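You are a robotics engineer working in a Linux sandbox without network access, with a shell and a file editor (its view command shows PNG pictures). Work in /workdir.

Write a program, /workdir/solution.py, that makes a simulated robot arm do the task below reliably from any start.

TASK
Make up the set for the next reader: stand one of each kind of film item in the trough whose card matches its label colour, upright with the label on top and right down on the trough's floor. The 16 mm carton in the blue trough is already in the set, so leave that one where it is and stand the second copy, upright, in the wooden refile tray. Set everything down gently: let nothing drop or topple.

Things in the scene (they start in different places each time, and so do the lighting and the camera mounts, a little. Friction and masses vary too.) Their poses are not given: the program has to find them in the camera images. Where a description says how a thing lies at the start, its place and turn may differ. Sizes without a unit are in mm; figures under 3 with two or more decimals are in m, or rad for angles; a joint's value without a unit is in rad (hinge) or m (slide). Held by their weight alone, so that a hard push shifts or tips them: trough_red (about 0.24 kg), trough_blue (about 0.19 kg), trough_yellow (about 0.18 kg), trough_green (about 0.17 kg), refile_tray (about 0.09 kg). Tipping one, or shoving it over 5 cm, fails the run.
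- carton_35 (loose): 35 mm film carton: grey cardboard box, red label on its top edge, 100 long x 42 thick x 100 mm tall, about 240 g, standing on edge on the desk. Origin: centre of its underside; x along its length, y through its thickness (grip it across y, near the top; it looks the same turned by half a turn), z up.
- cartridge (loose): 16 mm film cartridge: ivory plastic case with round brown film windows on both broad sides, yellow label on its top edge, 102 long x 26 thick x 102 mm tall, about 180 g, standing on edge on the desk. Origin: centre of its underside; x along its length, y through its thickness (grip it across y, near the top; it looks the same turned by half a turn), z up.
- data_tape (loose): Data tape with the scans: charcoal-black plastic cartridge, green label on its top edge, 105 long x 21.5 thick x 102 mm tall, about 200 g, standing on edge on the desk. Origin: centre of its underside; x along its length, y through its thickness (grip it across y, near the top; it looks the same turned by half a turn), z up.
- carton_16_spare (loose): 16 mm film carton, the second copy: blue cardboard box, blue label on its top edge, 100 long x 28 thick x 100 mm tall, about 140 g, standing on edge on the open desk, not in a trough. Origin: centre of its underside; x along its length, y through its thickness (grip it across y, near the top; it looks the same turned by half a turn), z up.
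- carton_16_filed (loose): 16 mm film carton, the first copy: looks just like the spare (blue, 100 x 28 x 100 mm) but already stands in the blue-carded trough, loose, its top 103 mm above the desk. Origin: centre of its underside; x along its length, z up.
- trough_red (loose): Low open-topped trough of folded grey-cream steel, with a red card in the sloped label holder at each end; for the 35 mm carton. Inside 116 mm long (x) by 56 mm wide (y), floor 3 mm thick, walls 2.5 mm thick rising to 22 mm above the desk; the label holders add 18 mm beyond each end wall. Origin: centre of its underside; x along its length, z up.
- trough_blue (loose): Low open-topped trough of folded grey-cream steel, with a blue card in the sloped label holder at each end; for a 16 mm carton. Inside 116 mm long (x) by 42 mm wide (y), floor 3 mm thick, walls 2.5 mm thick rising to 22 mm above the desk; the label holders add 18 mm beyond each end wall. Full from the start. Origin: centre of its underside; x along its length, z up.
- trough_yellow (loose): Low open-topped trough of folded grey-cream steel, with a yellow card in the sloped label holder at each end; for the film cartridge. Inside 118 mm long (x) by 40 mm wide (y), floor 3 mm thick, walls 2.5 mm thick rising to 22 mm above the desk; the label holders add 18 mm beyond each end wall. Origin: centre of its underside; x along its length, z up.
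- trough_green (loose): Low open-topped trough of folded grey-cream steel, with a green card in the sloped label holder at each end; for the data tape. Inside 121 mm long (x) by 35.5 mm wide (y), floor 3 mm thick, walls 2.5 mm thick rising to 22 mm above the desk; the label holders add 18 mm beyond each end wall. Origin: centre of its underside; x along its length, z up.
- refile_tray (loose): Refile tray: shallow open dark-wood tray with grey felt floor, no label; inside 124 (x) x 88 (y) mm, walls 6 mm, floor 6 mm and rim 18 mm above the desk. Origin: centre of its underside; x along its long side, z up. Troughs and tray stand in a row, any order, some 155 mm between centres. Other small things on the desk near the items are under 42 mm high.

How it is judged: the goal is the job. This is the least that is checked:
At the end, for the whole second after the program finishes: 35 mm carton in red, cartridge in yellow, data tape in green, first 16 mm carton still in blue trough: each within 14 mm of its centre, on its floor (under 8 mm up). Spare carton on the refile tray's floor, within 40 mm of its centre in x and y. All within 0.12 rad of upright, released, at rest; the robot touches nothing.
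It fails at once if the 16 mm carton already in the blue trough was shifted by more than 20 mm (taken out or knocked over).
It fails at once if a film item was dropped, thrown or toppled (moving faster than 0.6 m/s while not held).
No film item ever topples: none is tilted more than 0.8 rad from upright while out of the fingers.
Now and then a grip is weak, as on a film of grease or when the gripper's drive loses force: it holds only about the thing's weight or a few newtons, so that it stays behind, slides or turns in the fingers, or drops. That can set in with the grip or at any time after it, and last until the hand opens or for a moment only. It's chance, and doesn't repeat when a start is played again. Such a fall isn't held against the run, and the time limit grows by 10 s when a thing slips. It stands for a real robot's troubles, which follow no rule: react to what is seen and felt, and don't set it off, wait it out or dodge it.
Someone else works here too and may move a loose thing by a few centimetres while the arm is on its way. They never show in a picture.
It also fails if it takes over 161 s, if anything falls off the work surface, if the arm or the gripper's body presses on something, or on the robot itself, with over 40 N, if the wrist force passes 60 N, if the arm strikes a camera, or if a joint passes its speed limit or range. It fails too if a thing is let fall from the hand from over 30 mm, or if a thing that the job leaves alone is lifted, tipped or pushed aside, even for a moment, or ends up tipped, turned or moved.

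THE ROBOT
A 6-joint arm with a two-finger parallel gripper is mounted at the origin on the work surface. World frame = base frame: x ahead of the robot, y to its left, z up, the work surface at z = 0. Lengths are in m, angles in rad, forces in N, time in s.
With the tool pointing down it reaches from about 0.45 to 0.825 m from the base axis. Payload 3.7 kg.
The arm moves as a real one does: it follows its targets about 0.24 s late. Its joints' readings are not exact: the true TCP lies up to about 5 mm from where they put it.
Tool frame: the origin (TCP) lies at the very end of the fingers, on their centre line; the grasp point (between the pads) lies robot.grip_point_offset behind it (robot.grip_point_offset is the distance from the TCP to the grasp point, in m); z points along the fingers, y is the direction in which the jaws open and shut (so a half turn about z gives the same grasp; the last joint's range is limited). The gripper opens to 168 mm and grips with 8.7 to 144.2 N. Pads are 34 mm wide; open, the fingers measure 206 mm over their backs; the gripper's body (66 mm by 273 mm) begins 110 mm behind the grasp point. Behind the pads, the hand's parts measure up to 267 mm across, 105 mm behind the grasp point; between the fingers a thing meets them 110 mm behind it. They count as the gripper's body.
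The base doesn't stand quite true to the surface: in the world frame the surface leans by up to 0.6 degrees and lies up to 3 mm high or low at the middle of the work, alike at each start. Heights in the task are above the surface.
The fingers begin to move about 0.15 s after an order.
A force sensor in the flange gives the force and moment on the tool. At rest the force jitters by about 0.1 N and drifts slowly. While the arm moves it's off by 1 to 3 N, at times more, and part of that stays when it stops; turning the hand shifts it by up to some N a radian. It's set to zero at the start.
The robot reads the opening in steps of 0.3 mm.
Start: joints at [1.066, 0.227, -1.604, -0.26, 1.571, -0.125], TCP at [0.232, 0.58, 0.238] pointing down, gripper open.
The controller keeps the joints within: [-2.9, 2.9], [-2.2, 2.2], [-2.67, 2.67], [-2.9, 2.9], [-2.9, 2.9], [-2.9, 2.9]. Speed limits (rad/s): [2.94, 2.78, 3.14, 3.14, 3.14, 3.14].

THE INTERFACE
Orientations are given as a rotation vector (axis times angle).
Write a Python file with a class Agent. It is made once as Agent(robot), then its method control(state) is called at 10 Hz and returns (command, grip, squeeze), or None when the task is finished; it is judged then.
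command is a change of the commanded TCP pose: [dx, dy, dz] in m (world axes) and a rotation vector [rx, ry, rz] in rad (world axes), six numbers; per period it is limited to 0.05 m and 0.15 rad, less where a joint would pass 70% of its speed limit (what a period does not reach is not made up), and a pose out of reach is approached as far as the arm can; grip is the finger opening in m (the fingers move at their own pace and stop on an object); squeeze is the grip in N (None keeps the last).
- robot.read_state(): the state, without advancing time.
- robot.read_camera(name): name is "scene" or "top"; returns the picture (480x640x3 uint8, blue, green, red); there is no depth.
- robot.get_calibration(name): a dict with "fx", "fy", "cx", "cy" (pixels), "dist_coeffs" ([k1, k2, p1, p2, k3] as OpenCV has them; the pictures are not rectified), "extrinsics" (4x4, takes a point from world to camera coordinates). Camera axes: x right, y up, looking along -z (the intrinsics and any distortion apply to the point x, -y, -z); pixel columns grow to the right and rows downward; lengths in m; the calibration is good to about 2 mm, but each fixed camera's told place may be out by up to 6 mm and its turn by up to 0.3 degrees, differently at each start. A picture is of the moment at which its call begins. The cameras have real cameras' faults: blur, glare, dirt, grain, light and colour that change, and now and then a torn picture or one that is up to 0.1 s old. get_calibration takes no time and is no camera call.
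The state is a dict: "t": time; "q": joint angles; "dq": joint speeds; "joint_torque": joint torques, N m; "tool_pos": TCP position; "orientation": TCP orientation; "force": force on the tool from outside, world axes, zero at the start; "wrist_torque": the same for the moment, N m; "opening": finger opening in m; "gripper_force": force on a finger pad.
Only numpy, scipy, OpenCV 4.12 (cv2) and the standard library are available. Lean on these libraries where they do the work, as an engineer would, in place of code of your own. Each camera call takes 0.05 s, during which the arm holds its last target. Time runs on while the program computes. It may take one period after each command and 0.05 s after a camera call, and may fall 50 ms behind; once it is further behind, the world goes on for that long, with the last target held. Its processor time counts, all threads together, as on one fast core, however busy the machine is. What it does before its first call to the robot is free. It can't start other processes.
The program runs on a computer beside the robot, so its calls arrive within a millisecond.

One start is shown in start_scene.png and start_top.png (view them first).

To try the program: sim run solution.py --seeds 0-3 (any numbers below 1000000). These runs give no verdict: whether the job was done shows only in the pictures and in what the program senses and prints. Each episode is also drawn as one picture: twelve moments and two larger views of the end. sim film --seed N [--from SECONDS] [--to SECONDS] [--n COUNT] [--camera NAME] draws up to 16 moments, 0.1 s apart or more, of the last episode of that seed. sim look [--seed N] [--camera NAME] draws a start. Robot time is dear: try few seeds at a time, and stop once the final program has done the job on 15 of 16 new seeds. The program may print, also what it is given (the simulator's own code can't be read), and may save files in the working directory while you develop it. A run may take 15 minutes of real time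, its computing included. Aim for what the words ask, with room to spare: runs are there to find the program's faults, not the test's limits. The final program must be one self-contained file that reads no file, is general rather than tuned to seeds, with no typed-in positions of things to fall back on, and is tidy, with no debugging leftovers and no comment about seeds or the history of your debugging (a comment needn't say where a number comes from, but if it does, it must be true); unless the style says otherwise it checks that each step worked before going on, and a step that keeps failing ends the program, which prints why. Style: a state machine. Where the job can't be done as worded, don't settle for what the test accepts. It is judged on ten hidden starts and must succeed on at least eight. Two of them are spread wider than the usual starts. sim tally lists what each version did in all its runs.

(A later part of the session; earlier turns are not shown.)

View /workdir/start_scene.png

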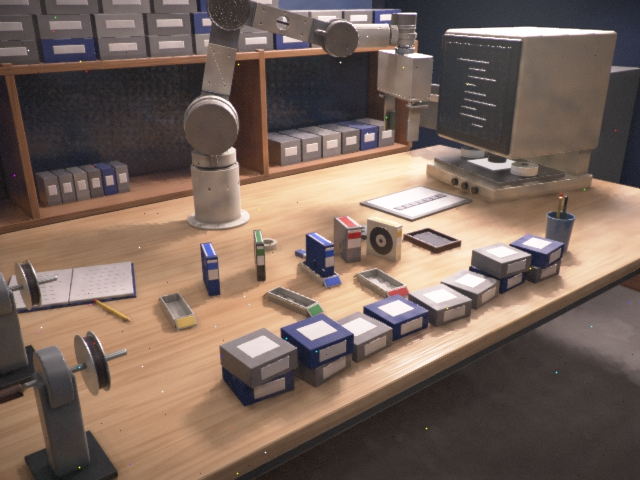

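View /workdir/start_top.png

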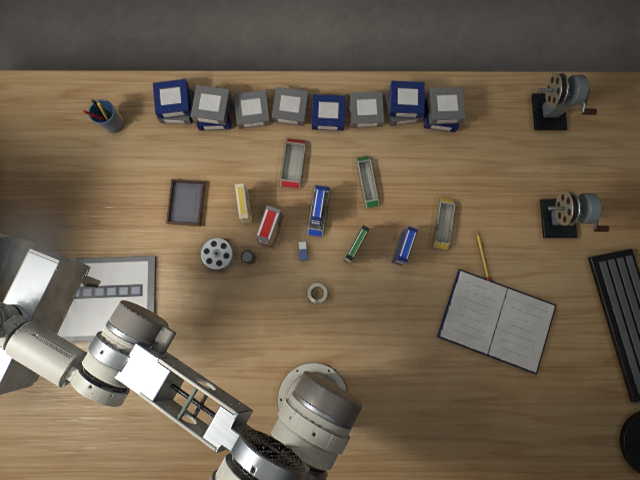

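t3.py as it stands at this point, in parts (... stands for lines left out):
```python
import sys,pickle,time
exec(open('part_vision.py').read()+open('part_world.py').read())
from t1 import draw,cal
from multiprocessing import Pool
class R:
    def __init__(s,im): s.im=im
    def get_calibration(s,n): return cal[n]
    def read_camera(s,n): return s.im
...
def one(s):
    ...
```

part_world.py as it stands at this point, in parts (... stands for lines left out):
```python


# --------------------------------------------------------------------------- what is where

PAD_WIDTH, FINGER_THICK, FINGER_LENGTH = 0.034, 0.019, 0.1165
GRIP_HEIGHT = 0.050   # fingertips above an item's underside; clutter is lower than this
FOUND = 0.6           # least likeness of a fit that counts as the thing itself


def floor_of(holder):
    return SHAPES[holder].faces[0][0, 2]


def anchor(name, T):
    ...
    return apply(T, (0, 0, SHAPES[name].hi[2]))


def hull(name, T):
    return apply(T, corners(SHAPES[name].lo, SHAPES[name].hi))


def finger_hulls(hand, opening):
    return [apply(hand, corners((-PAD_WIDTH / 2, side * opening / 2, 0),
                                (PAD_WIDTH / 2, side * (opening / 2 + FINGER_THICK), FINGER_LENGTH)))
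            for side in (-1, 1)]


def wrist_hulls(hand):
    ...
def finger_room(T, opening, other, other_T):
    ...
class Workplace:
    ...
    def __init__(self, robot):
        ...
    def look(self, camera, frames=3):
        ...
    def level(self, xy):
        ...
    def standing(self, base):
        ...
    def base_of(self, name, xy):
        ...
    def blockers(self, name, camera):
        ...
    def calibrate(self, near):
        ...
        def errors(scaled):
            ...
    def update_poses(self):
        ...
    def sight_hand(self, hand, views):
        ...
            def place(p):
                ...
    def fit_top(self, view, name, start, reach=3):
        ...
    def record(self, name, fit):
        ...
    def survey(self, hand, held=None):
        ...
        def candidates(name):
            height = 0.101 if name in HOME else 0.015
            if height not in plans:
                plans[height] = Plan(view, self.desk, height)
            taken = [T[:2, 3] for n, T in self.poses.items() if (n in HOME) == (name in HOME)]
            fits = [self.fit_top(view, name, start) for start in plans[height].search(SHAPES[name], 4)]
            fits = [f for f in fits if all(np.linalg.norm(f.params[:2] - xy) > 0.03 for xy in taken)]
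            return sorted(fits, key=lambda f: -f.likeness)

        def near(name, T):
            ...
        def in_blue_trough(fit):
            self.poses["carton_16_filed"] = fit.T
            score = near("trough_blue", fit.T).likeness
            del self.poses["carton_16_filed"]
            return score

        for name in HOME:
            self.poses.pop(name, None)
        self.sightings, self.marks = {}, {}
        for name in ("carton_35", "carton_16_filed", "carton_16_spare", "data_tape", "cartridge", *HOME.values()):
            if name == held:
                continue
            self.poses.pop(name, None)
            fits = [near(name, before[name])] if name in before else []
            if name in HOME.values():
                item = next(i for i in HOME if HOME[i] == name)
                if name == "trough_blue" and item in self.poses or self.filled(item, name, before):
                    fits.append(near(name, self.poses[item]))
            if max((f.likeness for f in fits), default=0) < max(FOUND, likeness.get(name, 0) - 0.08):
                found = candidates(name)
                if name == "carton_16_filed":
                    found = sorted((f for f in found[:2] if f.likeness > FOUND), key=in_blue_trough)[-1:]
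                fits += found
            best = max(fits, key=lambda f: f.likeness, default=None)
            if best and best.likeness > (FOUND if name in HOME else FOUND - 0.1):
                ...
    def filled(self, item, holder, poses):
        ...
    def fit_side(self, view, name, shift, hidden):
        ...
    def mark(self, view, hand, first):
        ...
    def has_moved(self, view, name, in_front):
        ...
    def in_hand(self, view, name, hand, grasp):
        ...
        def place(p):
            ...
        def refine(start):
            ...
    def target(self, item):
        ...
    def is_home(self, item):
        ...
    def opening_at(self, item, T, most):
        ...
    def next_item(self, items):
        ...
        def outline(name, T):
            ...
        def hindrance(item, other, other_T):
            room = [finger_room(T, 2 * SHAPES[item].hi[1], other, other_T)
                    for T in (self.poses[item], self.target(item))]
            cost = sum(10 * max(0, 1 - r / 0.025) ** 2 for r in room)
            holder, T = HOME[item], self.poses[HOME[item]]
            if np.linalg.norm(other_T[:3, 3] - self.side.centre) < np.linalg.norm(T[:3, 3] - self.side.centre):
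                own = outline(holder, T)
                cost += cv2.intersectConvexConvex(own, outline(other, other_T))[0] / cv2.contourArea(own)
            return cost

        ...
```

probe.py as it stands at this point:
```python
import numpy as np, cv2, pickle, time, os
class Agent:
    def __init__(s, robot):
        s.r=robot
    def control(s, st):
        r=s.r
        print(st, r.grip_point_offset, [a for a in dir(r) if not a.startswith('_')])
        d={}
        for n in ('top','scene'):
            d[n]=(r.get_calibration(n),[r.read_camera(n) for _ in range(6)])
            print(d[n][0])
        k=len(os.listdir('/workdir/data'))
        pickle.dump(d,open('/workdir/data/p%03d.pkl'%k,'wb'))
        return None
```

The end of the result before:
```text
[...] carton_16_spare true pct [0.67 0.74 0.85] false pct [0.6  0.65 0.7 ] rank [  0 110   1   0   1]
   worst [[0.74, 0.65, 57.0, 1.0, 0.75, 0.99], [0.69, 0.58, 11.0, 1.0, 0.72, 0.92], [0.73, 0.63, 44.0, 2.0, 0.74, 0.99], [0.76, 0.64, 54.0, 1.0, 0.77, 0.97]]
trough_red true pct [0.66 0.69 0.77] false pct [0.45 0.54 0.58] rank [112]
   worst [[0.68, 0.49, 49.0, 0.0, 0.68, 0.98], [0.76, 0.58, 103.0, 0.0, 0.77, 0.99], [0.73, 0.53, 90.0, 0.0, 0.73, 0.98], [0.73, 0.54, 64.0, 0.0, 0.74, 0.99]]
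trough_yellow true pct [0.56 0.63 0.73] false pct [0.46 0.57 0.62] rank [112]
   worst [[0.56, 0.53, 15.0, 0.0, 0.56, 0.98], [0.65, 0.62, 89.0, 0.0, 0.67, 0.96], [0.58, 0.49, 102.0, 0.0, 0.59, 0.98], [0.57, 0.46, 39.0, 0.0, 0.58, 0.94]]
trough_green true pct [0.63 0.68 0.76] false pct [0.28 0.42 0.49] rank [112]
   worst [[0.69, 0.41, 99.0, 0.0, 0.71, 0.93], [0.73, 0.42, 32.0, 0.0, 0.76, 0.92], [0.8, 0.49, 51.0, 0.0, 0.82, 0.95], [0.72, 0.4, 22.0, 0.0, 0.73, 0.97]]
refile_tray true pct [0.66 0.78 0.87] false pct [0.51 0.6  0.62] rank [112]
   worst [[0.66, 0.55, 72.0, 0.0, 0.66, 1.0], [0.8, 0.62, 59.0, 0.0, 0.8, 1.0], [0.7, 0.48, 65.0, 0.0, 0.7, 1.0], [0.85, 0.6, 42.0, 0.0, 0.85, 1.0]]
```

```bash
cd /workdir; python3 - <<'E'
s=open('part_world.py').read()
s=s.replace("FOUND = 0.6 ","FOUND = 0.45")
s=s.replace('''            taken = [T[:2, 3] for n, T in self.poses.items() if (n in HOME) == (name in HOME)]
''','''            taken = [footprint(n, T) for n, T in self.poses.items() if (n in HOME) == (name in HOME)]
''')
s=s.replace('''            fits = [f for f in fits if all(np.linalg.norm(f.params[:2] - xy) > 0.03 for xy in taken)]
''','''            fits = [f for f in fits if np.hypot(*f.params[:2]) < REACH[1]
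                    and all(overlap(footprint(name, f.T), other) < 0.15 for other in taken)]
''')
s=s.replace("def finger_hulls",'''def footprint(name, T):
    return cv2.convexHull(hull(name, T)[:, :2].astype(np.float32) * 1000)


def overlap(outline, other):
    """The share of a convex outline that another one covers."""
    return cv2.intersectConvexConvex(outline, other)[0] / cv2.contourArea(outline)


def finger_hulls''')
s=s.replace('''                own = outline(holder, T)
                cost += cv2.intersectConvexConvex(own, outline(other, other_T))[0] / cv2.contourArea(own)
''','''                cost += overlap(outline(holder, T), outline(other, other_T))
''')
s=s.replace("(FOUND if name in HOME else FOUND - 0.1)","FOUND")
s=s.replace("GRIP_HEIGHT =","REACH = (0.45, 0.825)\nGRIP_HEIGHT =")
open('part_world.py','w').write(s)
E
cat > part_agent.py <<'E'


# --------------------------------------------------------------------------- the arm

PERIOD = 0.1
FLIP = np.diag([1.0, -1.0, -1.0])   # tool frame to hand frame, whose z points up the fingers


class Arm:
    """Motion and gripping. Each action is a generator that yields one command per period."""

    def __init__(self, robot):
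        self.robot = robot
        self.state = robot.read_state()
        self.target = self.hand
        self.grip, self.squeeze = self.state["opening"], 40.0

    @property
    def hand(self):
        T = pose(self.state["tool_pos"])
        T[:3, :3] = Rotation.from_rotvec(self.state["orientation"]).as_matrix() @ FLIP
        return T

    def step(self, T):
        turn = Rotation.from_matrix(T[:3, :3] @ self.target[:3, :3].T).as_rotvec()
        command, self.target = np.r_[T[:3, 3] - self.target[:3, 3], turn], T
        return command

    def pause(self, seconds):
        for _ in range(round(seconds / PERIOD)):
            yield np.zeros(6)

    @staticmethod
    def polar(T):
        """Radius, bearing, height, yaw from the bearing, pitch and roll: paths in these go round the base."""
        x, y, z = T[:3, 3]
        roll, pitch, yaw = Rotation.from_matrix(T[:3, :3]).as_euler("xyz")
        bearing = np.arctan2(y, x)
        return np.array([np.hypot(x, y), bearing, z, (yaw - bearing + np.pi) % (2 * np.pi) - np.pi, pitch, roll])

    def move(self, *poses, speed=0.3, guard=None):
        """Go smoothly through the poses. Returns False if a push of guard newtons from below stopped it."""
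        nodes = [self.polar(T) for T in (self.target, *poses)]
        legs, end = [], 0.0
        for a, b in zip(nodes, nodes[1:]):
            way = np.linalg.norm((b - a)[:3] * (1, (a[0] + b[0]) / 2, 1))
            turn = max(abs(b[3] - a[3]), abs(b[3] + b[1] - a[3] - a[1]), *np.abs(b - a)[4:])
            duration = max(0.3, way / speed, 2.9 * np.sqrt(way * 0.3 / speed) * 0.75, turn / 0.7)
            begin = max(0.0, end - 0.2 * min(duration, legs[-1][1])) if legs else 0.0
            legs.append((begin, duration, b - a))
            end = begin + duration
        rest = self.state["force"][2]
        for t in np.arange(PERIOD, end + PERIOD, PERIOD):
            if guard and self.state["force"][2] - rest > guard:
                yield self.step(pose((0, 0, 0.01)) @ self.hand)
                return False
            now = nodes[0].copy()
            for begin, duration, change in legs:
                s = np.clip((t - begin) / duration, 0, 1)
                now += change * s ** 3 * (10 - 15 * s + 6 * s * s)
            r, bearing, z, yaw, pitch, roll = now
            yield self.step(pose((r * np.cos(bearing), r * np.sin(bearing), z), yaw + bearing, pitch, roll))
        return True

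    def settle(self):
        """Wait for the arm to catch up. Returns whether it reached its target."""
        for _ in range(12):
            yield np.zeros(6)
            if np.linalg.norm((self.hand - self.target)[:3, 3]) < 0.001 and np.abs(self.state["dq"]).max() < 0.01:
                return True
        miss = np.linalg.norm((self.hand - self.target)[:3, 3])
        if miss > 0.003:
            self.target = self.hand
        return miss <= 0.003

    def creep(self, lowest, speed, push=3.0):
        """Go straight down at speed(height) until something pushes back. Returns whether it did."""
        forces, waited = [self.state["force"][2]] * 3, 0
        while waited < 4:
            if self.state["force"][2] - np.median(forces[-10:-2]) > push:
                self.contact = self.hand[2, 3]
                yield self.step(pose((0, 0, self.contact - 0.0002 - self.target[2, 3])) @ self.target)
                return True
            forces.append(self.state["force"][2])
            drop = np.clip(self.target[2, 3] - lowest, 0, speed(self.target[2, 3]) * PERIOD)
            waited += drop < 1e-6
            yield self.step(pose((0, 0, -drop)) @ self.target)
        return False

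    def fingers(self, opening, pace):
        """Change the opening at a pace in m/s; closing ends early on an object."""
        for self.grip in np.linspace(self.grip, opening, 2 + int(abs(opening - self.grip) / pace / PERIOD))[1:]:
            yield np.zeros(6)
        for _ in range(10):
            yield np.zeros(6)
            gap = self.state["opening"] - opening
            if abs(gap) < 0.001 or (gap > 0 and self.state["gripper_force"] > self.squeeze / 2):
                return


# --------------------------------------------------------------------------- the job

CLEAR_HEIGHT = 0.130   # fingertips, or a carried item's underside, pass over standing items at this height
TRIES = 4              # per item


class GiveUp(Exception):
    pass


class Agent:
    """A state machine: each state is a generator method that returns the next state."""

    def __init__(self, robot):
        self.robot = robot
        self.arm, self.world = Arm(robot), Workplace(robot)
        self.item = None     # the item being dealt with
        self.grasp = None    # its pose in the hand frame while it is held
        self.picked = None   # its pose where it was picked up
        self.setbacks = dict.fromkeys([None, *HOME], 0)
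        self.running = self.survey()

    def control(self, state):
        self.arm.state = state
        while self.running is not None:
            try:
                return next(self.running), self.arm.grip, self.arm.squeeze
            except StopIteration as end:
                self.running = end.value and end.value()
            except GiveUp as reason:
                print(f"Stopped at {state['t']:.0f} s: {reason}")
                self.running = None
        return None

    def setback(self, what):
        print(f"{self.arm.state['t']:.0f} s: {what}")
        self.setbacks[self.item] += 1
        if self.setbacks[self.item] > TRIES:
            raise GiveUp(f"too many setbacks; the last: {what}")

    def above(self, T, height=CLEAR_HEIGHT):
        """The hand pose T moved up until the fingertips and any held item are at a height over the desk."""
        low = T[2, 3] if self.grasp is None else hull(self.item, T @ self.grasp)[:, 2].min()
        return pose((0, 0, self.world.level(T[:2, 3]) + height - low)) @ T

    def hand_for(self, T, grasp):
        """The hand pose that puts an item at T, of the two half-turns the one with less wrist turn."""
        options = [T @ pose(yaw=turn) @ np.linalg.inv(grasp) for turn in (0, np.pi)]
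        return min(options, key=lambda hand: abs(Arm.polar(hand)[3]))

    def holding(self):
        return abs(self.arm.state["opening"] - 2 * SHAPES[self.item].hi[1]) < 0.003

    def look_round(self):
        """With the hand at rest over a thing: calibrate there, and return the scene view."""
        top, side = self.world.look(self.world.top), self.world.look(self.world.side)
        self.world.sight_hand(self.arm.hand, (top, side))
        return side

    # ---- states

    def withdraw(self):
        """Rise and swing to the nearer side, out of the cameras' way."""
        bearing = np.copysign(1.13, self.arm.target[1, 3])
        aside = pose((0.56 * np.cos(bearing), 0.56 * np.sin(bearing), 0), bearing)
        yield from self.arm.move(self.above(self.arm.target), self.above(aside, 0.16))
        yield from self.arm.settle()
        return self.survey

    def survey(self):
        """Locate everything and choose what to do next; the job ends when all is seen in place."""
        yield from self.arm.pause(PERIOD)
        missing = self.world.survey(self.arm.hand, None if self.grasp is None else self.item)
        if missing:
            self.setback("cannot find " + ", ".join(missing))
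            return self.survey
        if self.grasp is not None:
            return self.carry
        if self.picked is not None and not self.world.is_home(self.item):
            self.setback(f"{self.item} is not in its place after being set down")
        self.picked = None
        todo = [item for item in HOME if item != "carton_16_filed" and not self.world.is_home(item)]
        if not todo:
            print(f"{self.arm.state['t']:.0f} s: every item is seen in its place")
            return None
        self.item = self.world.next_item(todo)
        return self.approach

    def approach(self):
        """Hover over the item and check that it is still there."""
        world, arm = self.world, self.arm
        arm.grip = world.opening_at(self.item, world.poses[self.item], 0.014)
        yield from arm.move(self.above(self.hand_for(world.poses[self.item], np.eye(4))))
        yield from arm.settle()
        side = self.look_round()
        if world.has_moved(side, self.item, finger_hulls(arm.hand, arm.grip)):
            self.setback(f"{self.item} has been moved")
            return self.withdraw
        return self.grip

    def grip(self):
        """Lower the fingers around the item and close them."""
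        world, arm = self.world, self.arm
        T, shape = world.poses[self.item], SHAPES[self.item]
        hand = self.hand_for(T, pose((0, 0, -GRIP_HEIGHT)))
        top = T[2, 3] + shape.hi[2]
        yield from arm.move(pose((0, 0, top + 0.008 - hand[2, 3])) @ hand)
        struck = yield from arm.creep(top - 0.014, lambda z: 0.025, push=5)
        if struck or not (yield from arm.move(hand, speed=0.2, guard=8)):
            self.setback(f"the fingers met something on the way down to {self.item}")
            return self.withdraw
        if not (yield from arm.settle()):
            self.setback(f"cannot reach {self.item}")
            return self.withdraw
        yield from arm.fingers(2 * shape.hi[1] - 0.008, 0.04)
        arm.grip = 0.0
        yield from arm.pause(0.2)
        if not self.holding() or arm.state["gripper_force"] < arm.squeeze / 2:
            self.setback(f"no firm grip on {self.item}")
            return self.let_go
        self.grasp, self.picked = pose((0, 0, -GRIP_HEIGHT)), arm.hand @ pose((0, 0, -GRIP_HEIGHT))
        return self.test_lift

    def test_lift(self):
        """Lift a little, and see that the item came along before taking it higher."""
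        world, arm = self.world, self.arm
        start = arm.target
        yield from arm.move(pose((0, 0, 0.014)) @ start, speed=0.1)
        yield from arm.pause(0.4)
        grasp = world.in_hand(world.look(world.side), self.item, arm.hand, self.grasp)
        if self.holding() and grasp is self.grasp:
            return self.carry
        self.setback(f"{self.item} slipped on lifting")
        yield from arm.creep(start[2, 3], lambda z: 0.012)
        return self.let_go

    def carry(self):
        """Take the item over its holder; check that it is still held and the holder still there."""
        world, arm = self.world, self.arm
        holder = HOME[self.item]
        yield from arm.move(self.above(arm.target), self.above(self.hand_for(world.target(self.item), self.grasp)), speed=0.25)
        yield from arm.settle()
        if not self.holding():
            self.setback(f"{self.item} fell from the hand")
            self.grasp = self.picked = None
            return self.withdraw
        side = self.look_round()
        grasp = world.in_hand(side, self.item, arm.hand, self.grasp)
        if grasp is not self.grasp:
            print(f"{arm.state['t']:.0f} s: {self.item} has shifted in the fingers")
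            self.grasp, self.picked = grasp, None
        if world.has_moved(side, holder, [hull(self.item, arm.hand @ self.grasp)]):
            self.setback(f"{holder} has been moved")
            return self.withdraw
        return self.lower

    def lower(self):
        """Feel the way down; let go only if the item came to rest at the height of the floor."""
        world, arm = self.world, self.arm
        holder = HOME[self.item]
        hand = self.hand_for(world.target(self.item), self.grasp)
        floor, rim = hand[2, 3], SHAPES[holder].hi[2] - floor_of(holder)
        yield from arm.move(pose((0, 0, arm.target[2, 3] - floor)) @ hand, pose((0, 0, rim + 0.008)) @ hand, speed=0.2, guard=8)
        yield from arm.pause(0.2)
        touched = yield from arm.creep(floor - 0.012, lambda z: 0.014 if z > floor + 0.003 else 0.006)
        if touched and arm.contact - floor < rim / 2:
            if self.picked is not None:
                rise = arm.contact - GRIP_HEIGHT - floor_of(holder) - self.picked[2, 3] + world.base_of(self.item, self.picked[:2, 3])
                world.touches.append((*(hand - self.picked)[:2, 3], rise))
            self.picked = hand
            return self.let_go
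        self.setback(f"{self.item} did not come down on the floor of {holder}")
        return self.withdraw

    def let_go(self):
        """Open the fingers just clear of the item."""
        world, arm = self.world, self.arm
        yield from arm.pause(0.2)
        if self.grasp is not None:
            T = arm.hand @ self.grasp
            world.poses[self.item] = world.standing(world.base_of(self.item, T[:2, 3]))((*T[:2, 3], heading(T)))
        arm.grip = max(arm.grip, arm.state["opening"] - 0.002)
        yield from arm.fingers(world.opening_at(self.item, arm.hand, 0.009), 0.04)
        self.grasp = None
        return self.withdraw
E
cat > debug_tail.py <<'E'


import pickle, os, time
_Agent = Agent
class Agent(_Agent):
    def __init__(s, robot):
        super().__init__(robot)
        s.log=[]; s.shots=[]; s.last=None; s.id=len(os.listdir('/workdir/data')); print('id',s.id)
        w=s.world; look=w.look
        def look2(cam,frames=3):
            v=look(cam,frames)
            s.shots.append((s.arm.state['t'],s.last,'top' if cam is w.top else 'scene',np.round(v.picture@np.linalg.inv(View.AXES)).clip(0,255).astype(np.uint8),s.arm.hand,s.item,s.grasp,dict(w.poses),w.estimate.copy(),dict(w.marks)))
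            return v
        w.look=look2
    def control(s, st):
        c=super().control(st)
        name=s.running.__name__ if s.running else 'end'
        s.log.append((name,s.item,s.arm.target[:3,3].copy(),s.arm.grip,st))
        w=s.world
        if name!=s.last:
            if name=='let_go' and s.last=='lower':
                print('  %.1f %s contact %+.1f mm'%(st['t'],s.item,1e3*(s.arm.contact-s.hand_for(w.target(s.item),s.grasp)[2,3])))
            if s.last=='survey':
                print('  %.1f survey'%st['t'],' '.join('%.2f/%s'%(w.sightings[n][2],'%.2f'%w.marks[n][1] if n in w.marks else '--') if n in w.sightings else 'XX' for n in SHAPES),'desk',np.round(w.desk*1e3,1),'hands',len(w.hands))
            s.last=name
        if c is None:
            for n in HOME:
                if n in w.poses and HOME[n] in w.poses:
                    o=np.linalg.inv(w.target(n))@w.poses[n]; print('  ',n,np.round(o[:2,3]*1e3,1),'%.3f'%fold(heading(o)),end=';')
            print()
            pickle.dump((s.log,s.shots,{n:s.robot.get_calibration(n) for n in('top','scene')},[(h[0] is w.top,h[1],h[2]) for h in w.hands],w.pairs,w.touches,w.estimate),open('/workdir/data/r%03d.pkl'%s.id,'wb'))
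        return c
E
cat > build.sh <<'E'
cat part_head.py part_vision.py part_world.py part_agent.py > solution.py
cat solution.py debug_tail.py > dev.py
E
echo '"""Make up the set of film items."""' > part_head.py; sed -i '/self.dbg/d' part_vision.py; sh build.sh; OMP_NUM_THREADS=1 python3 t3.py 1 113 | grep -v 'filed True'; sim run dev.py --seeds 0-1
```

```text
['carton_35', 'cartridge', 'data_tape', 'carton_16_spare', 'carton_16_filed', 'trough_red', 'trough_yellow', 'trough_green', 'trough_blue', 'refile_tray']
103 3.1s 0.90 0.89 0.76 0.76 0.88 0.77 0.74 0.68 0.88 0.78 filed False rmin 0.519 rmax 0.716
seed 0: ran (89.44 s, 5.64 s of it while the program computed)
  peaks (forces smoothed over 0.04 s; joint_speed as a share of its limit): {'wrist_N': 8.87, 'joint_speed': 0.38}
  printed:
    id 1
      0.1 survey 0.94/0.87 0.90/0.81 0.78/0.86 0.91/0.80 0.85/0.87 0.79/0.80 0.80/0.75 0.84/0.81 0.77/-- 0.90/0.90 desk [ 1.1  1.6 -4.7] hands 1
      19.5 carton_35 contact +0.5 mm
      24.0 survey 0.83/0.91 0.90/0.81 0.79/0.86 0.92/0.79 0.85/0.87 0.78/0.80 0.79/0.75 0.83/0.82 0.76/0.87 0.90/0.89 desk [-1.5  5.5 -6. ] hands 6
      41.2 cartridge contact -0.7 mm
      45.2 survey 0.83/0.91 0.84/0.75 0.79/0.86 0.92/0.82 0.81/0.85 0.79/0.80 0.85/-- 0.82/0.76 0.79/0.86 0.90/0.89 desk [-1.4  5.5 -6.4] hands 11
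      63.5 data_tape contact -0.2 mm
      67.4 survey 0.83/0.90 0.84/0.73 0.78/0.74 0.92/0.83 0.81/0.85 0.79/0.80 0.85/-- 0.82/-- 0.79/0.86 0.90/0.90 desk [-1.1  5.1 -6.6] hands 16
      83.5 carton_16_spare contact +1.1 mm
    87 s: every item is seen in its place
      87.2 survey 0.83/0.91 0.84/0.72 0.78/0.75 0.92/0.92 0.80/0.85 0.79/0.80 0.85/-- 0.81/0.85 0.79/0.87 0.91/0.89 desk [-3.1  7.9 -7.5] hands 21
       carton_35 [-1.1  1. ] 0.003;   cartridge [-1.  -1.9] 0.011;   data_tape [ 1.7 -0.7] 0.005;   carton_16_spare [-2.3  2.3] 0.002;   carton_16_filed [1.7 1.6] 0.003;
seed 1: ran (88.78 s, 5.18 s of it while the program computed)
  peaks (forces smoothed over 0.04 s; joint_speed as a share of its limit): {'wrist_N': 11.08, 'joint_speed': 0.37}
  printed:
    id 1
      0.1 survey 0.93/0.93 0.92/0.89 0.80/0.90 0.93/0.94 0.91/0.93 0.73/0.81 0.69/0.85 0.74/0.76 0.88/-- 0.88/0.91 desk [-3.3  2.2 -2.6] hands 1
      19.0 carton_35 contact +1.8 mm
      23.5 survey 0.88/0.95 0.93/0.89 0.79/0.89 0.93/0.94 0.91/0.92 0.88/-- 0.70/0.85 0.71/0.74 0.88/-- 0.88/0.91 desk [-1.1  3.8 -8.1] hands 6
      39.5 cartridge contact +0.5 mm
      44.1 survey 0.88/0.95 0.85/0.92 0.80/0.89 0.93/0.94 0.91/0.91 0.88/0.78 0.71/-- 0.72/0.74 0.88/-- 0.88/0.91 desk [-2.8  6.  -7.6] hands 11
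      61.6 data_tape contact +0.4 mm
      66.0 survey 0.88/0.95 0.85/0.92 0.72/0.90 0.93/0.94 0.91/0.91 0.88/-- 0.72/-- 0.81/0.67 0.88/-- 0.88/0.91 desk [-2.8  6.8 -7. ] hands 16
      81.6 carton_16_spare contact +0.2 mm
    87 s: every item is seen in its place
      86.6 survey 0.88/0.94 0.85/0.92 0.72/0.89 0.92/0.93 0.91/0.90 0.88/-- 0.72/-- 0.80/0.66 0.88/-- 0.85/0.80 desk [-3.6  7.9 -6.7] hands 21
       carton_35 [-1.  3.] 0.012;   cartridge [-1.2  0.9] 0.017;   data_tape [-0.8  2.6] 0.015;   carton_16_spare [-0.1  0.2] 0.014;   carton_16_filed [ 2.1 -0.7] 0.014;
seed 0 drawn, picture: /workdir/pics/film_4_0.png
seed 1 drawn, picture: /workdir/pics/film_4_1.png
2 run
```

View /workdir/pics/film_4_0.png

```bash
cd /workdir; OMP_NUM_THREADS=1 python3 t3.py 89 113 >/dev/null; sed -i "s/s.id=len(os.listdir('\/workdir\/data'))/s.id=int(abs(robot.get_calibration('top')['extrinsics'][0,3])*1e7)%1000000/; s/r%03d/r%d/" debug_tail.py; sim tally
```

View /workdir/m0.png

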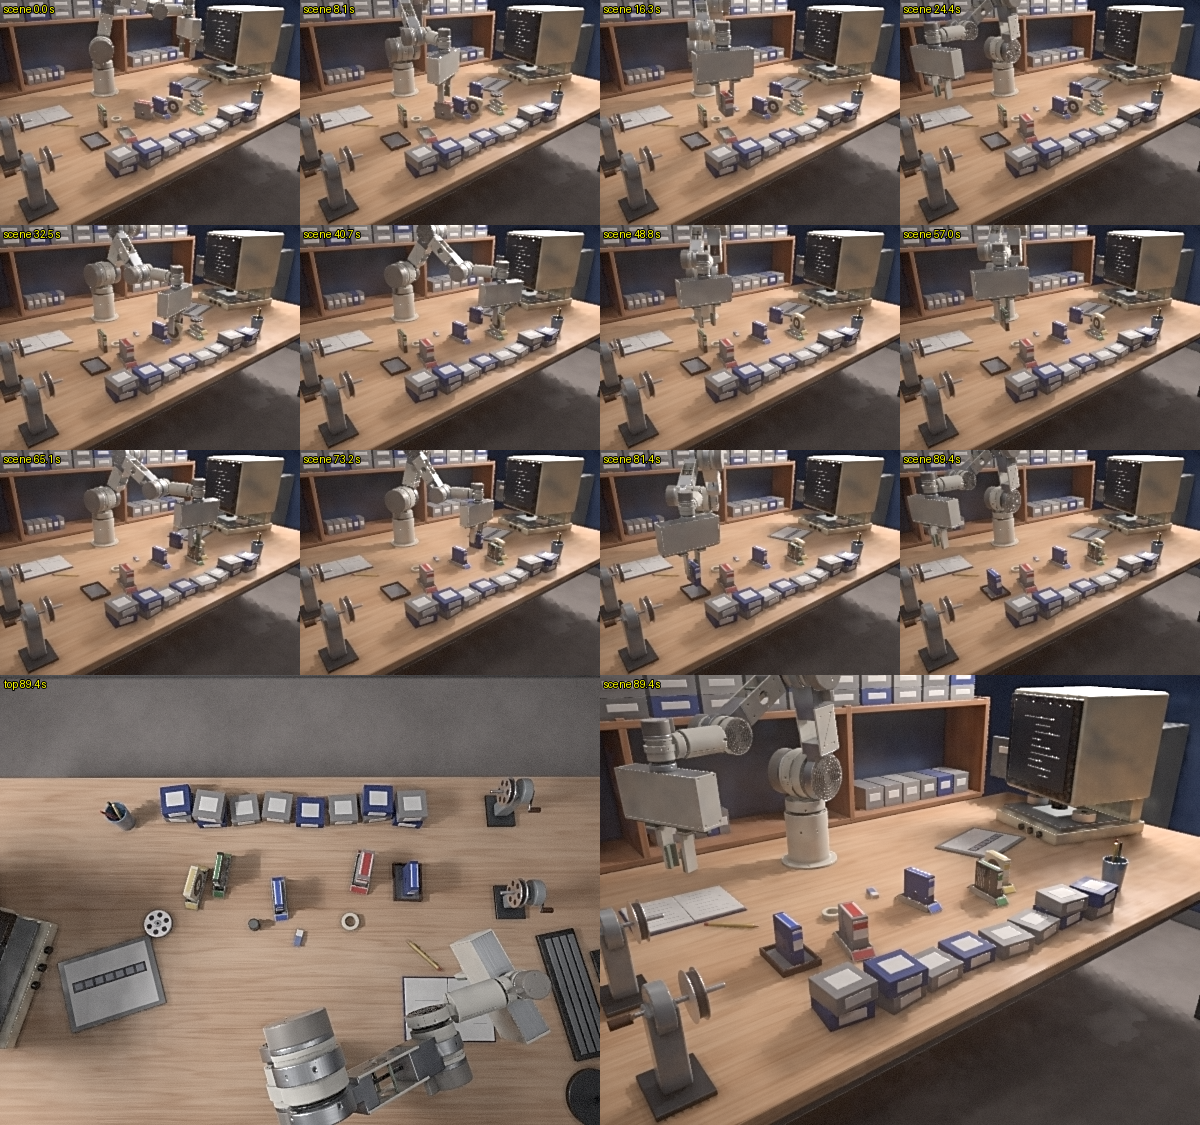

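```text
version 1, probe.py: 1 runs, on seeds 0; peak wrist force 0 N, highest fall 0 mm, largest shift of a thing to be left alone 0 mm
version 2, explore.py: 1 runs, on seeds 0; peak wrist force 14 N, highest fall 0 mm, largest shift of a thing to be left alone 0 mm
version 3, dev.py: 2 runs, on seeds 0-1; peak wrist force 11 N, highest fall 0 mm, largest shift of a thing to be left alone 0 mm
The program as it stands hasn't run.
```

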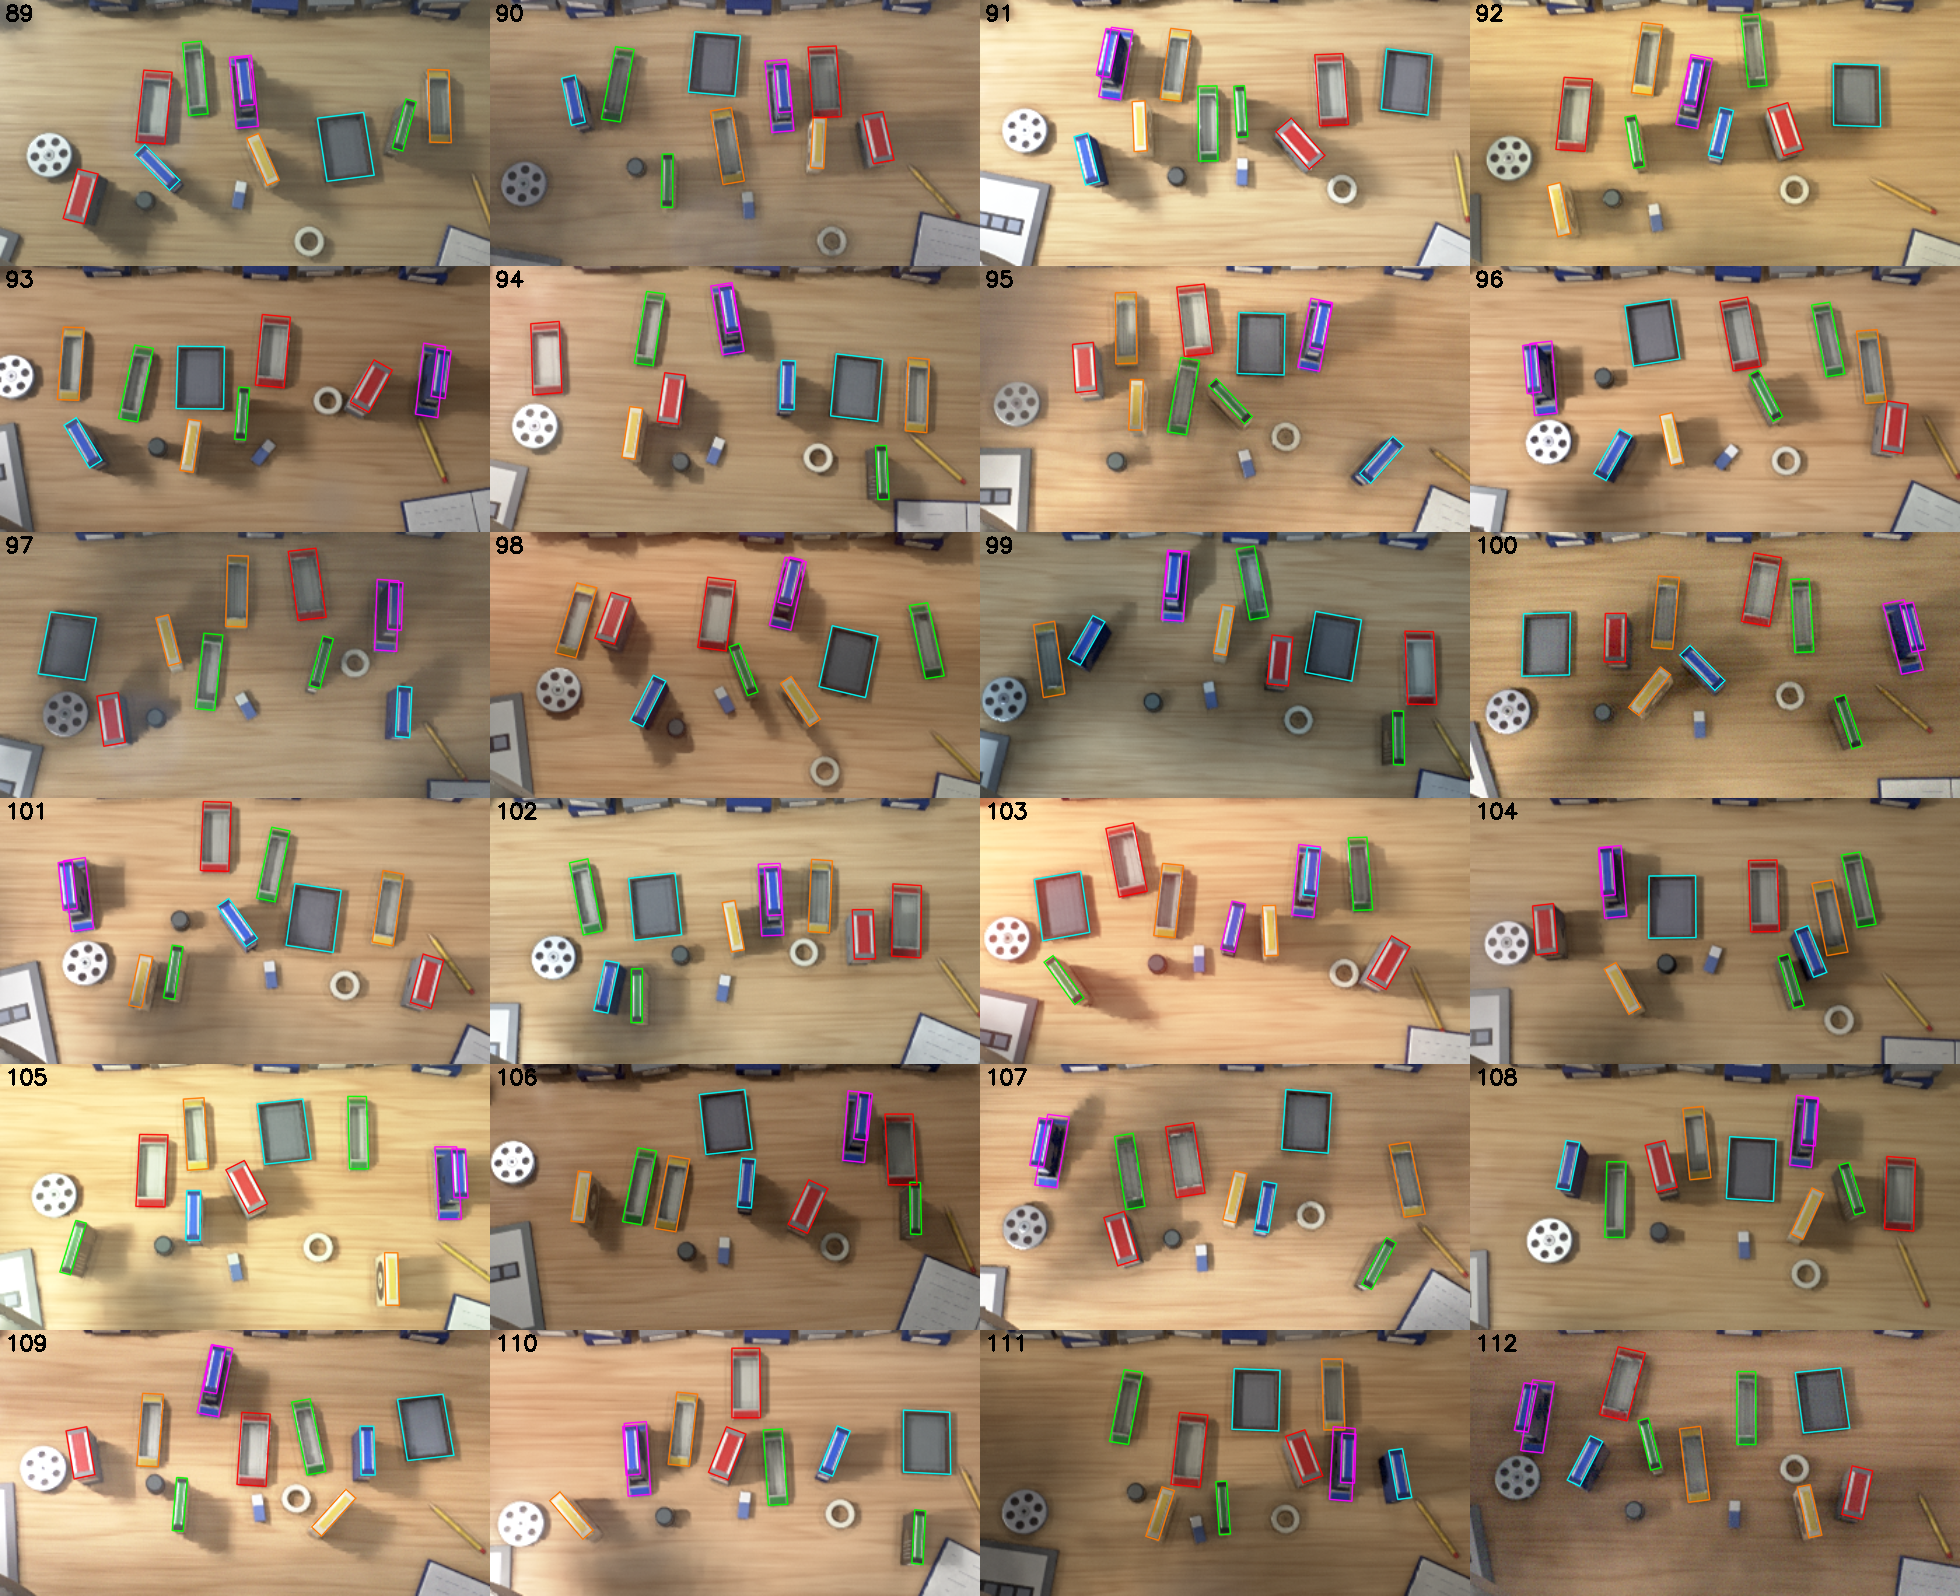

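```bash
cd /workdir; python3 - <<'E'
s=open('part_world.py').read()
s=s.replace('''                    found = sorted((f for f in found[:2] if f.likeness > FOUND), key=in_blue_trough)[-1:]''','''                    found = sorted(found, key=lambda f: f.likeness + in_blue_trough(f))[-1:]''')
open('part_world.py','w').write(s)
E
sh build.sh; OMP_NUM_THREADS=1 python3 t3.py 1 113 | grep -v 'filed True'; sim run dev.py --seeds 2-9 | cut -c1-230
```

```text
['carton_35', 'cartridge', 'data_tape', 'carton_16_spare', 'carton_16_filed', 'trough_red', 'trough_yellow', 'trough_green', 'trough_blue', 'refile_tray']
seed 2: ran (87.54 s, 5.44 s of it while the program computed)
  peaks (forces smoothed over 0.04 s; joint_speed as a share of its limit): {'wrist_N': 11.18, 'joint_speed': 0.37}; upsets: ['carton_35 was moved 19 mm at 16.2 s']
  printed:
    id 125748
      0.1 survey 0.94/0.88 0.87/0.82 0.76/0.84 0.94/0.85 0.84/0.89 0.82/0.81 0.81/0.83 0.76/0.87 0.92/-- 0.89/0.84 desk [-0.6  3.5 -2.2] hands 1
      19.0 cartridge contact +0.4 mm
      23.7 survey 0.94/0.88 0.83/0.85 0.74/0.84 0.94/0.86 0.84/0.91 0.83/0.82 0.79/0.75 0.76/0.86 0.92/0.69 0.89/0.85 desk [-0.1  5.  -4.8] hands 6
      38.4 data_tape contact +0.2 mm
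      42.2 survey 0.94/0.88 0.83/0.85 0.72/0.88 0.94/0.86 0.84/0.90 0.83/0.82 0.79/0.75 0.79/0.83 0.92/0.68 0.89/0.85 desk [-0.8  6.5 -5.9] hands 11
      59.1 carton_16_spare contact +0.1 mm
      63.0 survey 0.94/0.89 0.82/0.86 0.72/0.87 0.92/0.83 0.84/0.90 0.83/0.82 0.79/0.75 0.79/0.83 0.91/0.68 0.88/0.84 desk [-2.1  7.4 -6.3] hands 16
      80.5 carton_35 contact -0.1 mm
    85 s: every item is seen in its place
      85.4 survey 0.92/0.90 0.83/0.86 0.72/0.86 0.92/0.84 0.84/0.90 0.85/-- 0.80/0.77 0.80/0.83 0.91/0.69 0.89/0.83 desk [-1.9  6.9 -6.5] hands 21
       carton_35 [ 0.3 -1.1] -0.005;   cartridge [-3.5  3.4] -0.004;   data_tape [-0.3  3.3] 0.014;   carton_16_spare [ 0.2 -1.1] 0.002;   carton_16_filed [1.3 1.8] 0.019;
seed 3: ran (94.17 s, 6.58 s of it while the program computed)
  peaks (forces smoothed over 0.04 s; joint_speed as a share of its limit): {'wrist_N': 12.68, 'joint_speed': 0.39}; upsets: ['carton_35 was moved 25 mm at 5.8 s']
  printed:
    id 69997
      0.1 survey 0.93/0.89 0.86/0.82 0.80/0.83 0.92/0.92 0.84/0.82 0.78/0.79 0.75/0.80 0.83/0.80 0.88/0.69 0.89/0.85 desk [ 1.   1.9 -6.8] hands 1
    8 s: carton_35 has been moved
      11.7 survey 0.92/0.88 0.86/0.82 0.80/0.83 0.92/0.91 0.84/0.83 0.78/0.79 0.75/0.81 0.83/0.81 0.88/0.69 0.89/0.85 desk [ 0.3  2.2 -6.9] hands 4
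      28.0 carton_35 contact -0.4 mm
      32.6 survey 0.90/0.87 0.86/0.81 0.79/0.83 0.92/0.92 0.84/0.84 0.86/0.77 0.70/0.78 0.83/0.81 0.88/-- 0.89/0.86 desk [ 0.7  2.3 -6.5] hands 9
      47.6 cartridge contact +0.4 mm
      52.4 survey 0.91/0.85 0.91/0.80 0.81/0.84 0.92/0.92 0.84/0.84 0.86/-- 0.76/-- 0.83/0.81 0.88/-- 0.89/0.86 desk [ 0.6  2.6 -6.5] hands 14
      68.1 data_tape contact +1.6 mm
      73.0 survey 0.90/0.85 0.91/0.86 0.68/0.80 0.92/0.92 0.84/0.82 0.85/0.78 0.70/-- 0.85/0.75 0.88/0.71 0.89/0.86 desk [-2.4  6.7 -7.4] hands 19
      87.8 carton_16_spare contact +0.1 mm
    92 s: every item is seen in its place
      92.0 survey 0.91/0.85 0.91/0.86 0.68/0.80 0.92/0.93 0.84/0.83 0.85/0.79 0.70/-- 0.85/0.75 0.88/-- 0.89/0.80 desk [-3.1  7.8 -7.5] hands 24
       carton_35 [ 0.1 -2.2] -0.006;   cartridge [-1.3  0.8] 0.027;   data_tape [0.  3.1] 0.007;   carton_16_spare [ 0.3 -0.2] 0.008;   carton_16_filed [-3.4 -1. ] -0.023;
seed 4: ran (89.88 s, 5.97 s of it while the program computed)
  peaks (forces smoothed over 0.04 s; joint_speed as a share of its limit): {'wrist_N': 10.3, 'joint_speed': 0.38}
  printed:
    id 290920
      0.1 survey 0.95/0.86 0.93/0.82 0.79/0.87 0.92/0.93 0.79/0.89 0.82/0.80 0.79/0.62 0.80/0.81 0.89/0.81 0.89/0.82 desk [-0.   1.9 -5.5] hands 1
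      18.4 carton_35 contact +0.6 mm
      23.1 survey 0.90/0.87 0.93/0.85 0.79/0.86 0.91/0.93 0.79/0.88 0.83/-- 0.77/0.60 0.80/0.82 0.90/0.81 0.88/0.82 desk [-0.7  4.7 -5.3] hands 6
      39.4 cartridge contact +0.5 mm
      44.6 survey 0.89/0.87 0.76/0.86 0.80/0.87 0.91/0.93 0.82/0.90 0.83/-- 0.80/0.48 0.80/0.82 0.88/0.80 0.89/0.81 desk [-1.6  6.8 -4.7] hands 11
      62.8 data_tape contact -0.8 mm
      66.6 survey 0.90/0.89 0.77/0.86 0.77/0.76 0.92/0.94 0.82/0.90 0.84/-- 0.79/0.51 0.84/0.81 0.88/0.79 0.89/0.82 desk [-1.8  6.9 -6.3] hands 16
      83.6 carton_16_spare contact +0.1 mm
    88 s: every item is seen in its place
      87.6 survey 0.90/0.88 0.77/0.86 0.77/0.74 0.89/0.91 0.83/0.89 0.83/-- 0.80/0.51 0.84/0.80 0.88/0.79 0.86/0.73 desk [-2.7  7.5 -6. ] hands 21
       carton_35 [-0.4 -1.4] -0.010;   cartridge [-2.4  2.3] -0.003;   data_tape [ 1.5 -0.7] 0.001;   carton_16_spare [-0.4  0.5] -0.000;   carton_16_filed [-4.5  0.8] -0.001;
seed 5: ran (89.42 s, 5.72 s of it while the program computed)
  peaks (forces smoothed over 0.04 s; joint_speed as a share of its limit): {'wrist_N': 12.38, 'joint_speed': 0.32}
  printed:
    id 51935
      0.1 survey 0.93/0.92 0.91/0.87 0.77/0.87 0.94/0.88 0.89/0.89 0.75/0.75 0.69/0.68 0.76/0.55 0.87/-- 0.91/0.88 desk [-0.   2.3 -5.2] hands 1
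      20.2 carton_35 contact +0.8 mm
      23.8 survey 0.87/0.93 0.91/0.86 0.77/0.88 0.94/0.88 0.88/0.89 0.79/-- 0.71/0.71 0.75/0.54 0.87/-- 0.91/0.88 desk [-1.1  4.4 -6.3] hands 6
      40.2 cartridge contact +0.2 mm
      44.1 survey 0.87/0.93 0.79/0.85 0.80/0.88 0.94/0.89 0.88/0.89 0.82/0.74 0.69/-- 0.76/0.56 0.85/-- 0.91/0.89 desk [-0.4  3.3 -7.2] hands 11
      60.1 data_tape contact +8.1 mm
      64.7 survey 0.85/0.93 0.79/0.85 0.72/0.84 0.94/0.88 0.88/0.89 0.83/0.72 0.71/-- 0.84/-- 0.85/-- 0.91/0.89 desk [-4.7 10.1 -8.9] hands 16
      82.0 carton_16_spare contact -1.2 mm
    87 s: every item is seen in its place
      87.2 survey 0.86/0.94 0.79/0.85 0.73/0.85 0.92/0.91 0.87/0.91 0.83/0.69 0.72/-- 0.84/-- 0.86/-- 0.88/0.82 desk [-3.9  8.6 -8.6] hands 21
       carton_35 [-0.2  3.3] 0.007;   cartridge [-1.5 -1.7] 0.007;   data_tape [-0.8  1.9] -0.005;   carton_16_spare [-1.1 -0. ] 0.006;   carton_16_filed [ 1.6 -1.7] 0.025;
seed 6: ran (89.24 s, 6.14 s of it while the program computed)
  peaks (forces smoothed over 0.04 s; joint_speed as a share of its limit): {'wrist_N': 13.14, 'joint_speed': 0.35}
  printed:
    id 159378
      0.1 survey 0.93/0.67 0.91/0.74 0.76/0.82 0.93/0.71 0.84/0.86 0.81/0.80 0.74/0.77 0.72/0.81 0.92/-- 0.88/0.86 desk [ 0.8  1.1 -5.7] hands 1
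      20.0 cartridge contact +0.1 mm
      23.7 survey 0.93/0.79 0.83/0.69 0.74/0.82 0.92/0.73 0.88/0.86 0.77/0.82 0.69/-- 0.73/0.80 0.91/0.90 0.90/0.89 desk [ 1.6  1.3 -6. ] hands 5
      39.3 carton_35 contact +4.4 mm
      43.7 survey 0.88/0.67 0.82/0.65 0.74/0.82 0.92/0.77 0.87/0.85 0.79/-- 0.68/-- 0.73/0.80 0.92/0.90 0.90/0.88 desk [-1.   6.  -5.3] hands 9
      60.4 data_tape contact +5.2 mm
      64.3 survey 0.88/0.62 0.82/0.64 0.72/0.82 0.94/0.76 0.81/0.85 0.76/-- 0.70/-- 0.79/-- 0.93/0.89 0.85/0.86 desk [-10.7  23.8  -7.3] hands 14
      82.2 carton_16_spare contact -3.1 mm
    87 s: every item is seen in its place
      87.0 survey 0.88/0.63 0.82/0.65 0.72/0.82 0.91/0.84 0.81/0.85 0.76/-- 0.69/-- 0.78/-- 0.93/0.88 0.85/0.82 desk [-6.4 16.1 -6. ] hands 19
       carton_35 [ 1.3 -2.7] -0.004;   cartridge [ 0.4 -1.2] 0.023;   data_tape [0.9 3.7] 0.036;   carton_16_spare [0.8 0. ] 0.008;   carton_16_filed [2.9 0.6] -0.010;
seed 7: ran (91.29 s, 5.69 s of it while the program computed)
  peaks (forces smoothed over 0.04 s; joint_speed as a share of its limit): {'wrist_N': 8.99, 'joint_speed': 0.36}
  printed:
    id 342067
      0.1 survey 0.93/0.85 0.88/0.76 0.87/0.72 0.92/0.90 0.82/0.87 0.78/0.80 0.79/0.80 0.82/0.78 0.87/-- 0.92/0.84 desk [-0.5  3.8 -7.1] hands 1
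      20.1 carton_35 contact +0.5 mm
      23.7 survey 0.88/0.93 0.89/0.76 0.87/0.81 0.92/0.89 0.82/0.87 0.85/0.75 0.80/0.81 0.82/0.80 0.87/0.87 0.92/0.83 desk [ 0.1  4.3 -8.5] hands 6
      40.2 data_tape contact +0.4 mm
      43.9 survey 0.89/0.93 0.88/0.76 0.79/0.74 0.91/0.89 0.82/0.87 0.89/0.75 0.76/0.77 0.82/-- 0.89/0.88 0.92/0.83 desk [-0.5  6.1 -8.1] hands 11
      62.9 cartridge contact +0.4 mm
      67.4 survey 0.88/0.92 0.83/0.82 0.79/0.74 0.91/0.89 0.82/0.87 0.91/0.76 0.78/0.77 0.82/-- 0.88/0.88 0.92/0.79 desk [-1.   7.3 -7.9] hands 16
      84.1 carton_16_spare contact -0.2 mm
    89 s: every item is seen in its place
      89.2 survey 0.88/0.92 0.84/0.81 0.79/0.74 0.94/0.90 0.82/0.86 0.91/0.76 0.78/-- 0.83/-- 0.88/0.88 0.90/0.72 desk [-1.   7.7 -7.9] hands 21
       carton_35 [-1.3  2.7] -0.000;   cartridge [ 0.6 -0.5] 0.012;   data_tape [ 1.3 -1.2] 0.004;   carton_16_spare [ 0.3 -1.1] 0.007;   carton_16_filed [-2.9  3.6] 0.007;
seed 8: ran (87.52 s, 5.62 s of it while the program computed)
  peaks (forces smoothed over 0.04 s; joint_speed as a share of its limit): {'wrist_N': 12.39, 'joint_speed': 0.33}; upsets: ['carton_35 was moved 16 mm at 16.5 s']
  printed:
    id 257393
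      0.1 survey 0.92/0.89 0.90/0.81 0.74/0.82 0.88/0.89 0.84/0.85 0.82/0.79 0.80/0.77 0.84/0.82 0.89/-- 0.94/0.87 desk [-2.6  3.4 -7.4] hands 0
      19.1 cartridge contact +0.9 mm
      23.6 survey 0.91/0.89 0.76/0.89 0.76/0.84 0.86/0.86 0.82/0.87 0.83/0.79 0.84/-- 0.83/0.83 0.84/-- 0.94/0.88 desk [-2.2  4.1 -8.3] hands 5
      39.1 carton_16_spare contact +0.4 mm
      43.6 survey 0.91/0.88 0.75/0.85 0.73/0.84 0.93/0.77 0.82/0.87 0.83/0.79 0.84/-- 0.81/0.84 0.85/-- 0.92/0.87 desk [-2.   6.2 -6.6] hands 10
      58.6 data_tape contact +0.2 mm
      63.1 survey 0.91/0.88 0.76/0.85 0.78/0.75 0.94/0.77 0.82/0.86 0.80/0.78 0.85/-- 0.81/0.84 0.84/-- 0.93/0.86 desk [-2.2  6.8 -6.8] hands 14
      80.3 carton_35 contact -0.3 mm
    85 s: every item is seen in its place
      85.3 survey 0.90/0.87 0.77/0.84 0.78/0.73 0.94/0.77 0.83/0.88 0.83/0.77 0.85/-- 0.81/-- 0.85/-- 0.92/0.86 desk [-2.3  7.  -6.6] hands 19
       carton_35 [-0.7  1.6] 0.027;   cartridge [-1.5  1.9] -0.011;   data_tape [-1.4  0.9] -0.000;   carton_16_spare [ 0.4 -0.3] 0.005;   carton_16_filed [1.7 1.8] -0.001;
seed 9: ran (97.06 s, 6.96 s of it while the program computed)
  peaks (forces smoothed over 0.04 s; joint_speed as a share of its limit): {'wrist_N': 12.2, 'joint_speed': 0.33}; upsets: ['carton_35 was moved 22 mm at 25.3 s']
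  printed:
    id 151721
      0.1 survey 0.91/0.92 0.85/0.87 0.85/0.86 0.89/0.88 0.82/0.87 0.77/0.60 0.72/0.69 0.78/0.73 0.85/-- 0.86/0.91 desk [ 0.1  2.9 -3.4] hands 1
      17.7 carton_16_spare contact +0.9 mm
      22.3 survey 0.90/0.92 0.85/0.87 0.87/0.86 0.88/0.90 0.81/0.87 0.76/0.60 0.72/0.69 0.79/0.73 0.85/-- 0.82/0.88 desk [-0.7  4.4 -5.1] hands 6
    27 s: carton_35 has been moved
      30.6 survey 0.89/0.92 0.85/0.88 0.87/0.86 0.88/0.90 0.81/0.87 0.77/0.61 0.71/0.70 0.79/0.73 0.83/-- 0.81/0.87 desk [ 0.6  3.8 -5.6] hands 9
      47.8 carton_35 contact +1.2 mm
      53.0 survey 0.82/0.93 0.85/0.87 0.87/0.86 0.88/0.90 0.82/0.88 0.80/-- 0.69/0.67 0.79/0.75 0.84/-- 0.81/-- desk [-0.3  4.9 -5.7] hands 14
      68.9 cartridge contact +0.8 mm
      73.8 survey 0.82/0.93 0.71/0.88 0.86/0.87 0.88/0.90 0.81/0.87 0.78/-- 0.70/0.65 0.79/0.75 0.84/-- 0.81/-- desk [-1.6  6.4 -6.2] hands 19
      90.7 data_tape contact +0.5 mm
    95 s: every item is seen in its place
      94.6 survey 0.82/0.93 0.71/0.87 0.74/0.88 0.88/0.90 0.82/0.88 0.79/-- 0.68/0.64 0.84/0.67 0.84/-- 0.81/-- desk [-2.2  7.  -7.9] hands 24
       carton_35 [-0.1  1.1] -0.010;   cartridge [-1.5  1.8] -0.001;   data_tape [-0.5  2.7] 0.003;   carton_16_spare [-0.5  1.6] 0.005;   carton_16_filed [ 1.5 -0.7] 0.024;
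seed 2 drawn, picture: /workdir/pics/film_12_2.png
seed 3 drawn, picture: /workdir/pics/film_12_3.png
seed 4 drawn, picture: /workdir/pics/film_12_4.png
seed 5 drawn, picture: /workdir/pics/film_12_5.png
seed 6 drawn, picture: /workdir/pics/film_12_6.png
seed 7 drawn, picture: /workdir/pics/film_12_7.png
seed 8 drawn, picture: /workdir/pics/film_12_8.png
seed 9 drawn, picture: /workdir/pics/film_12_9.png
8 run
```

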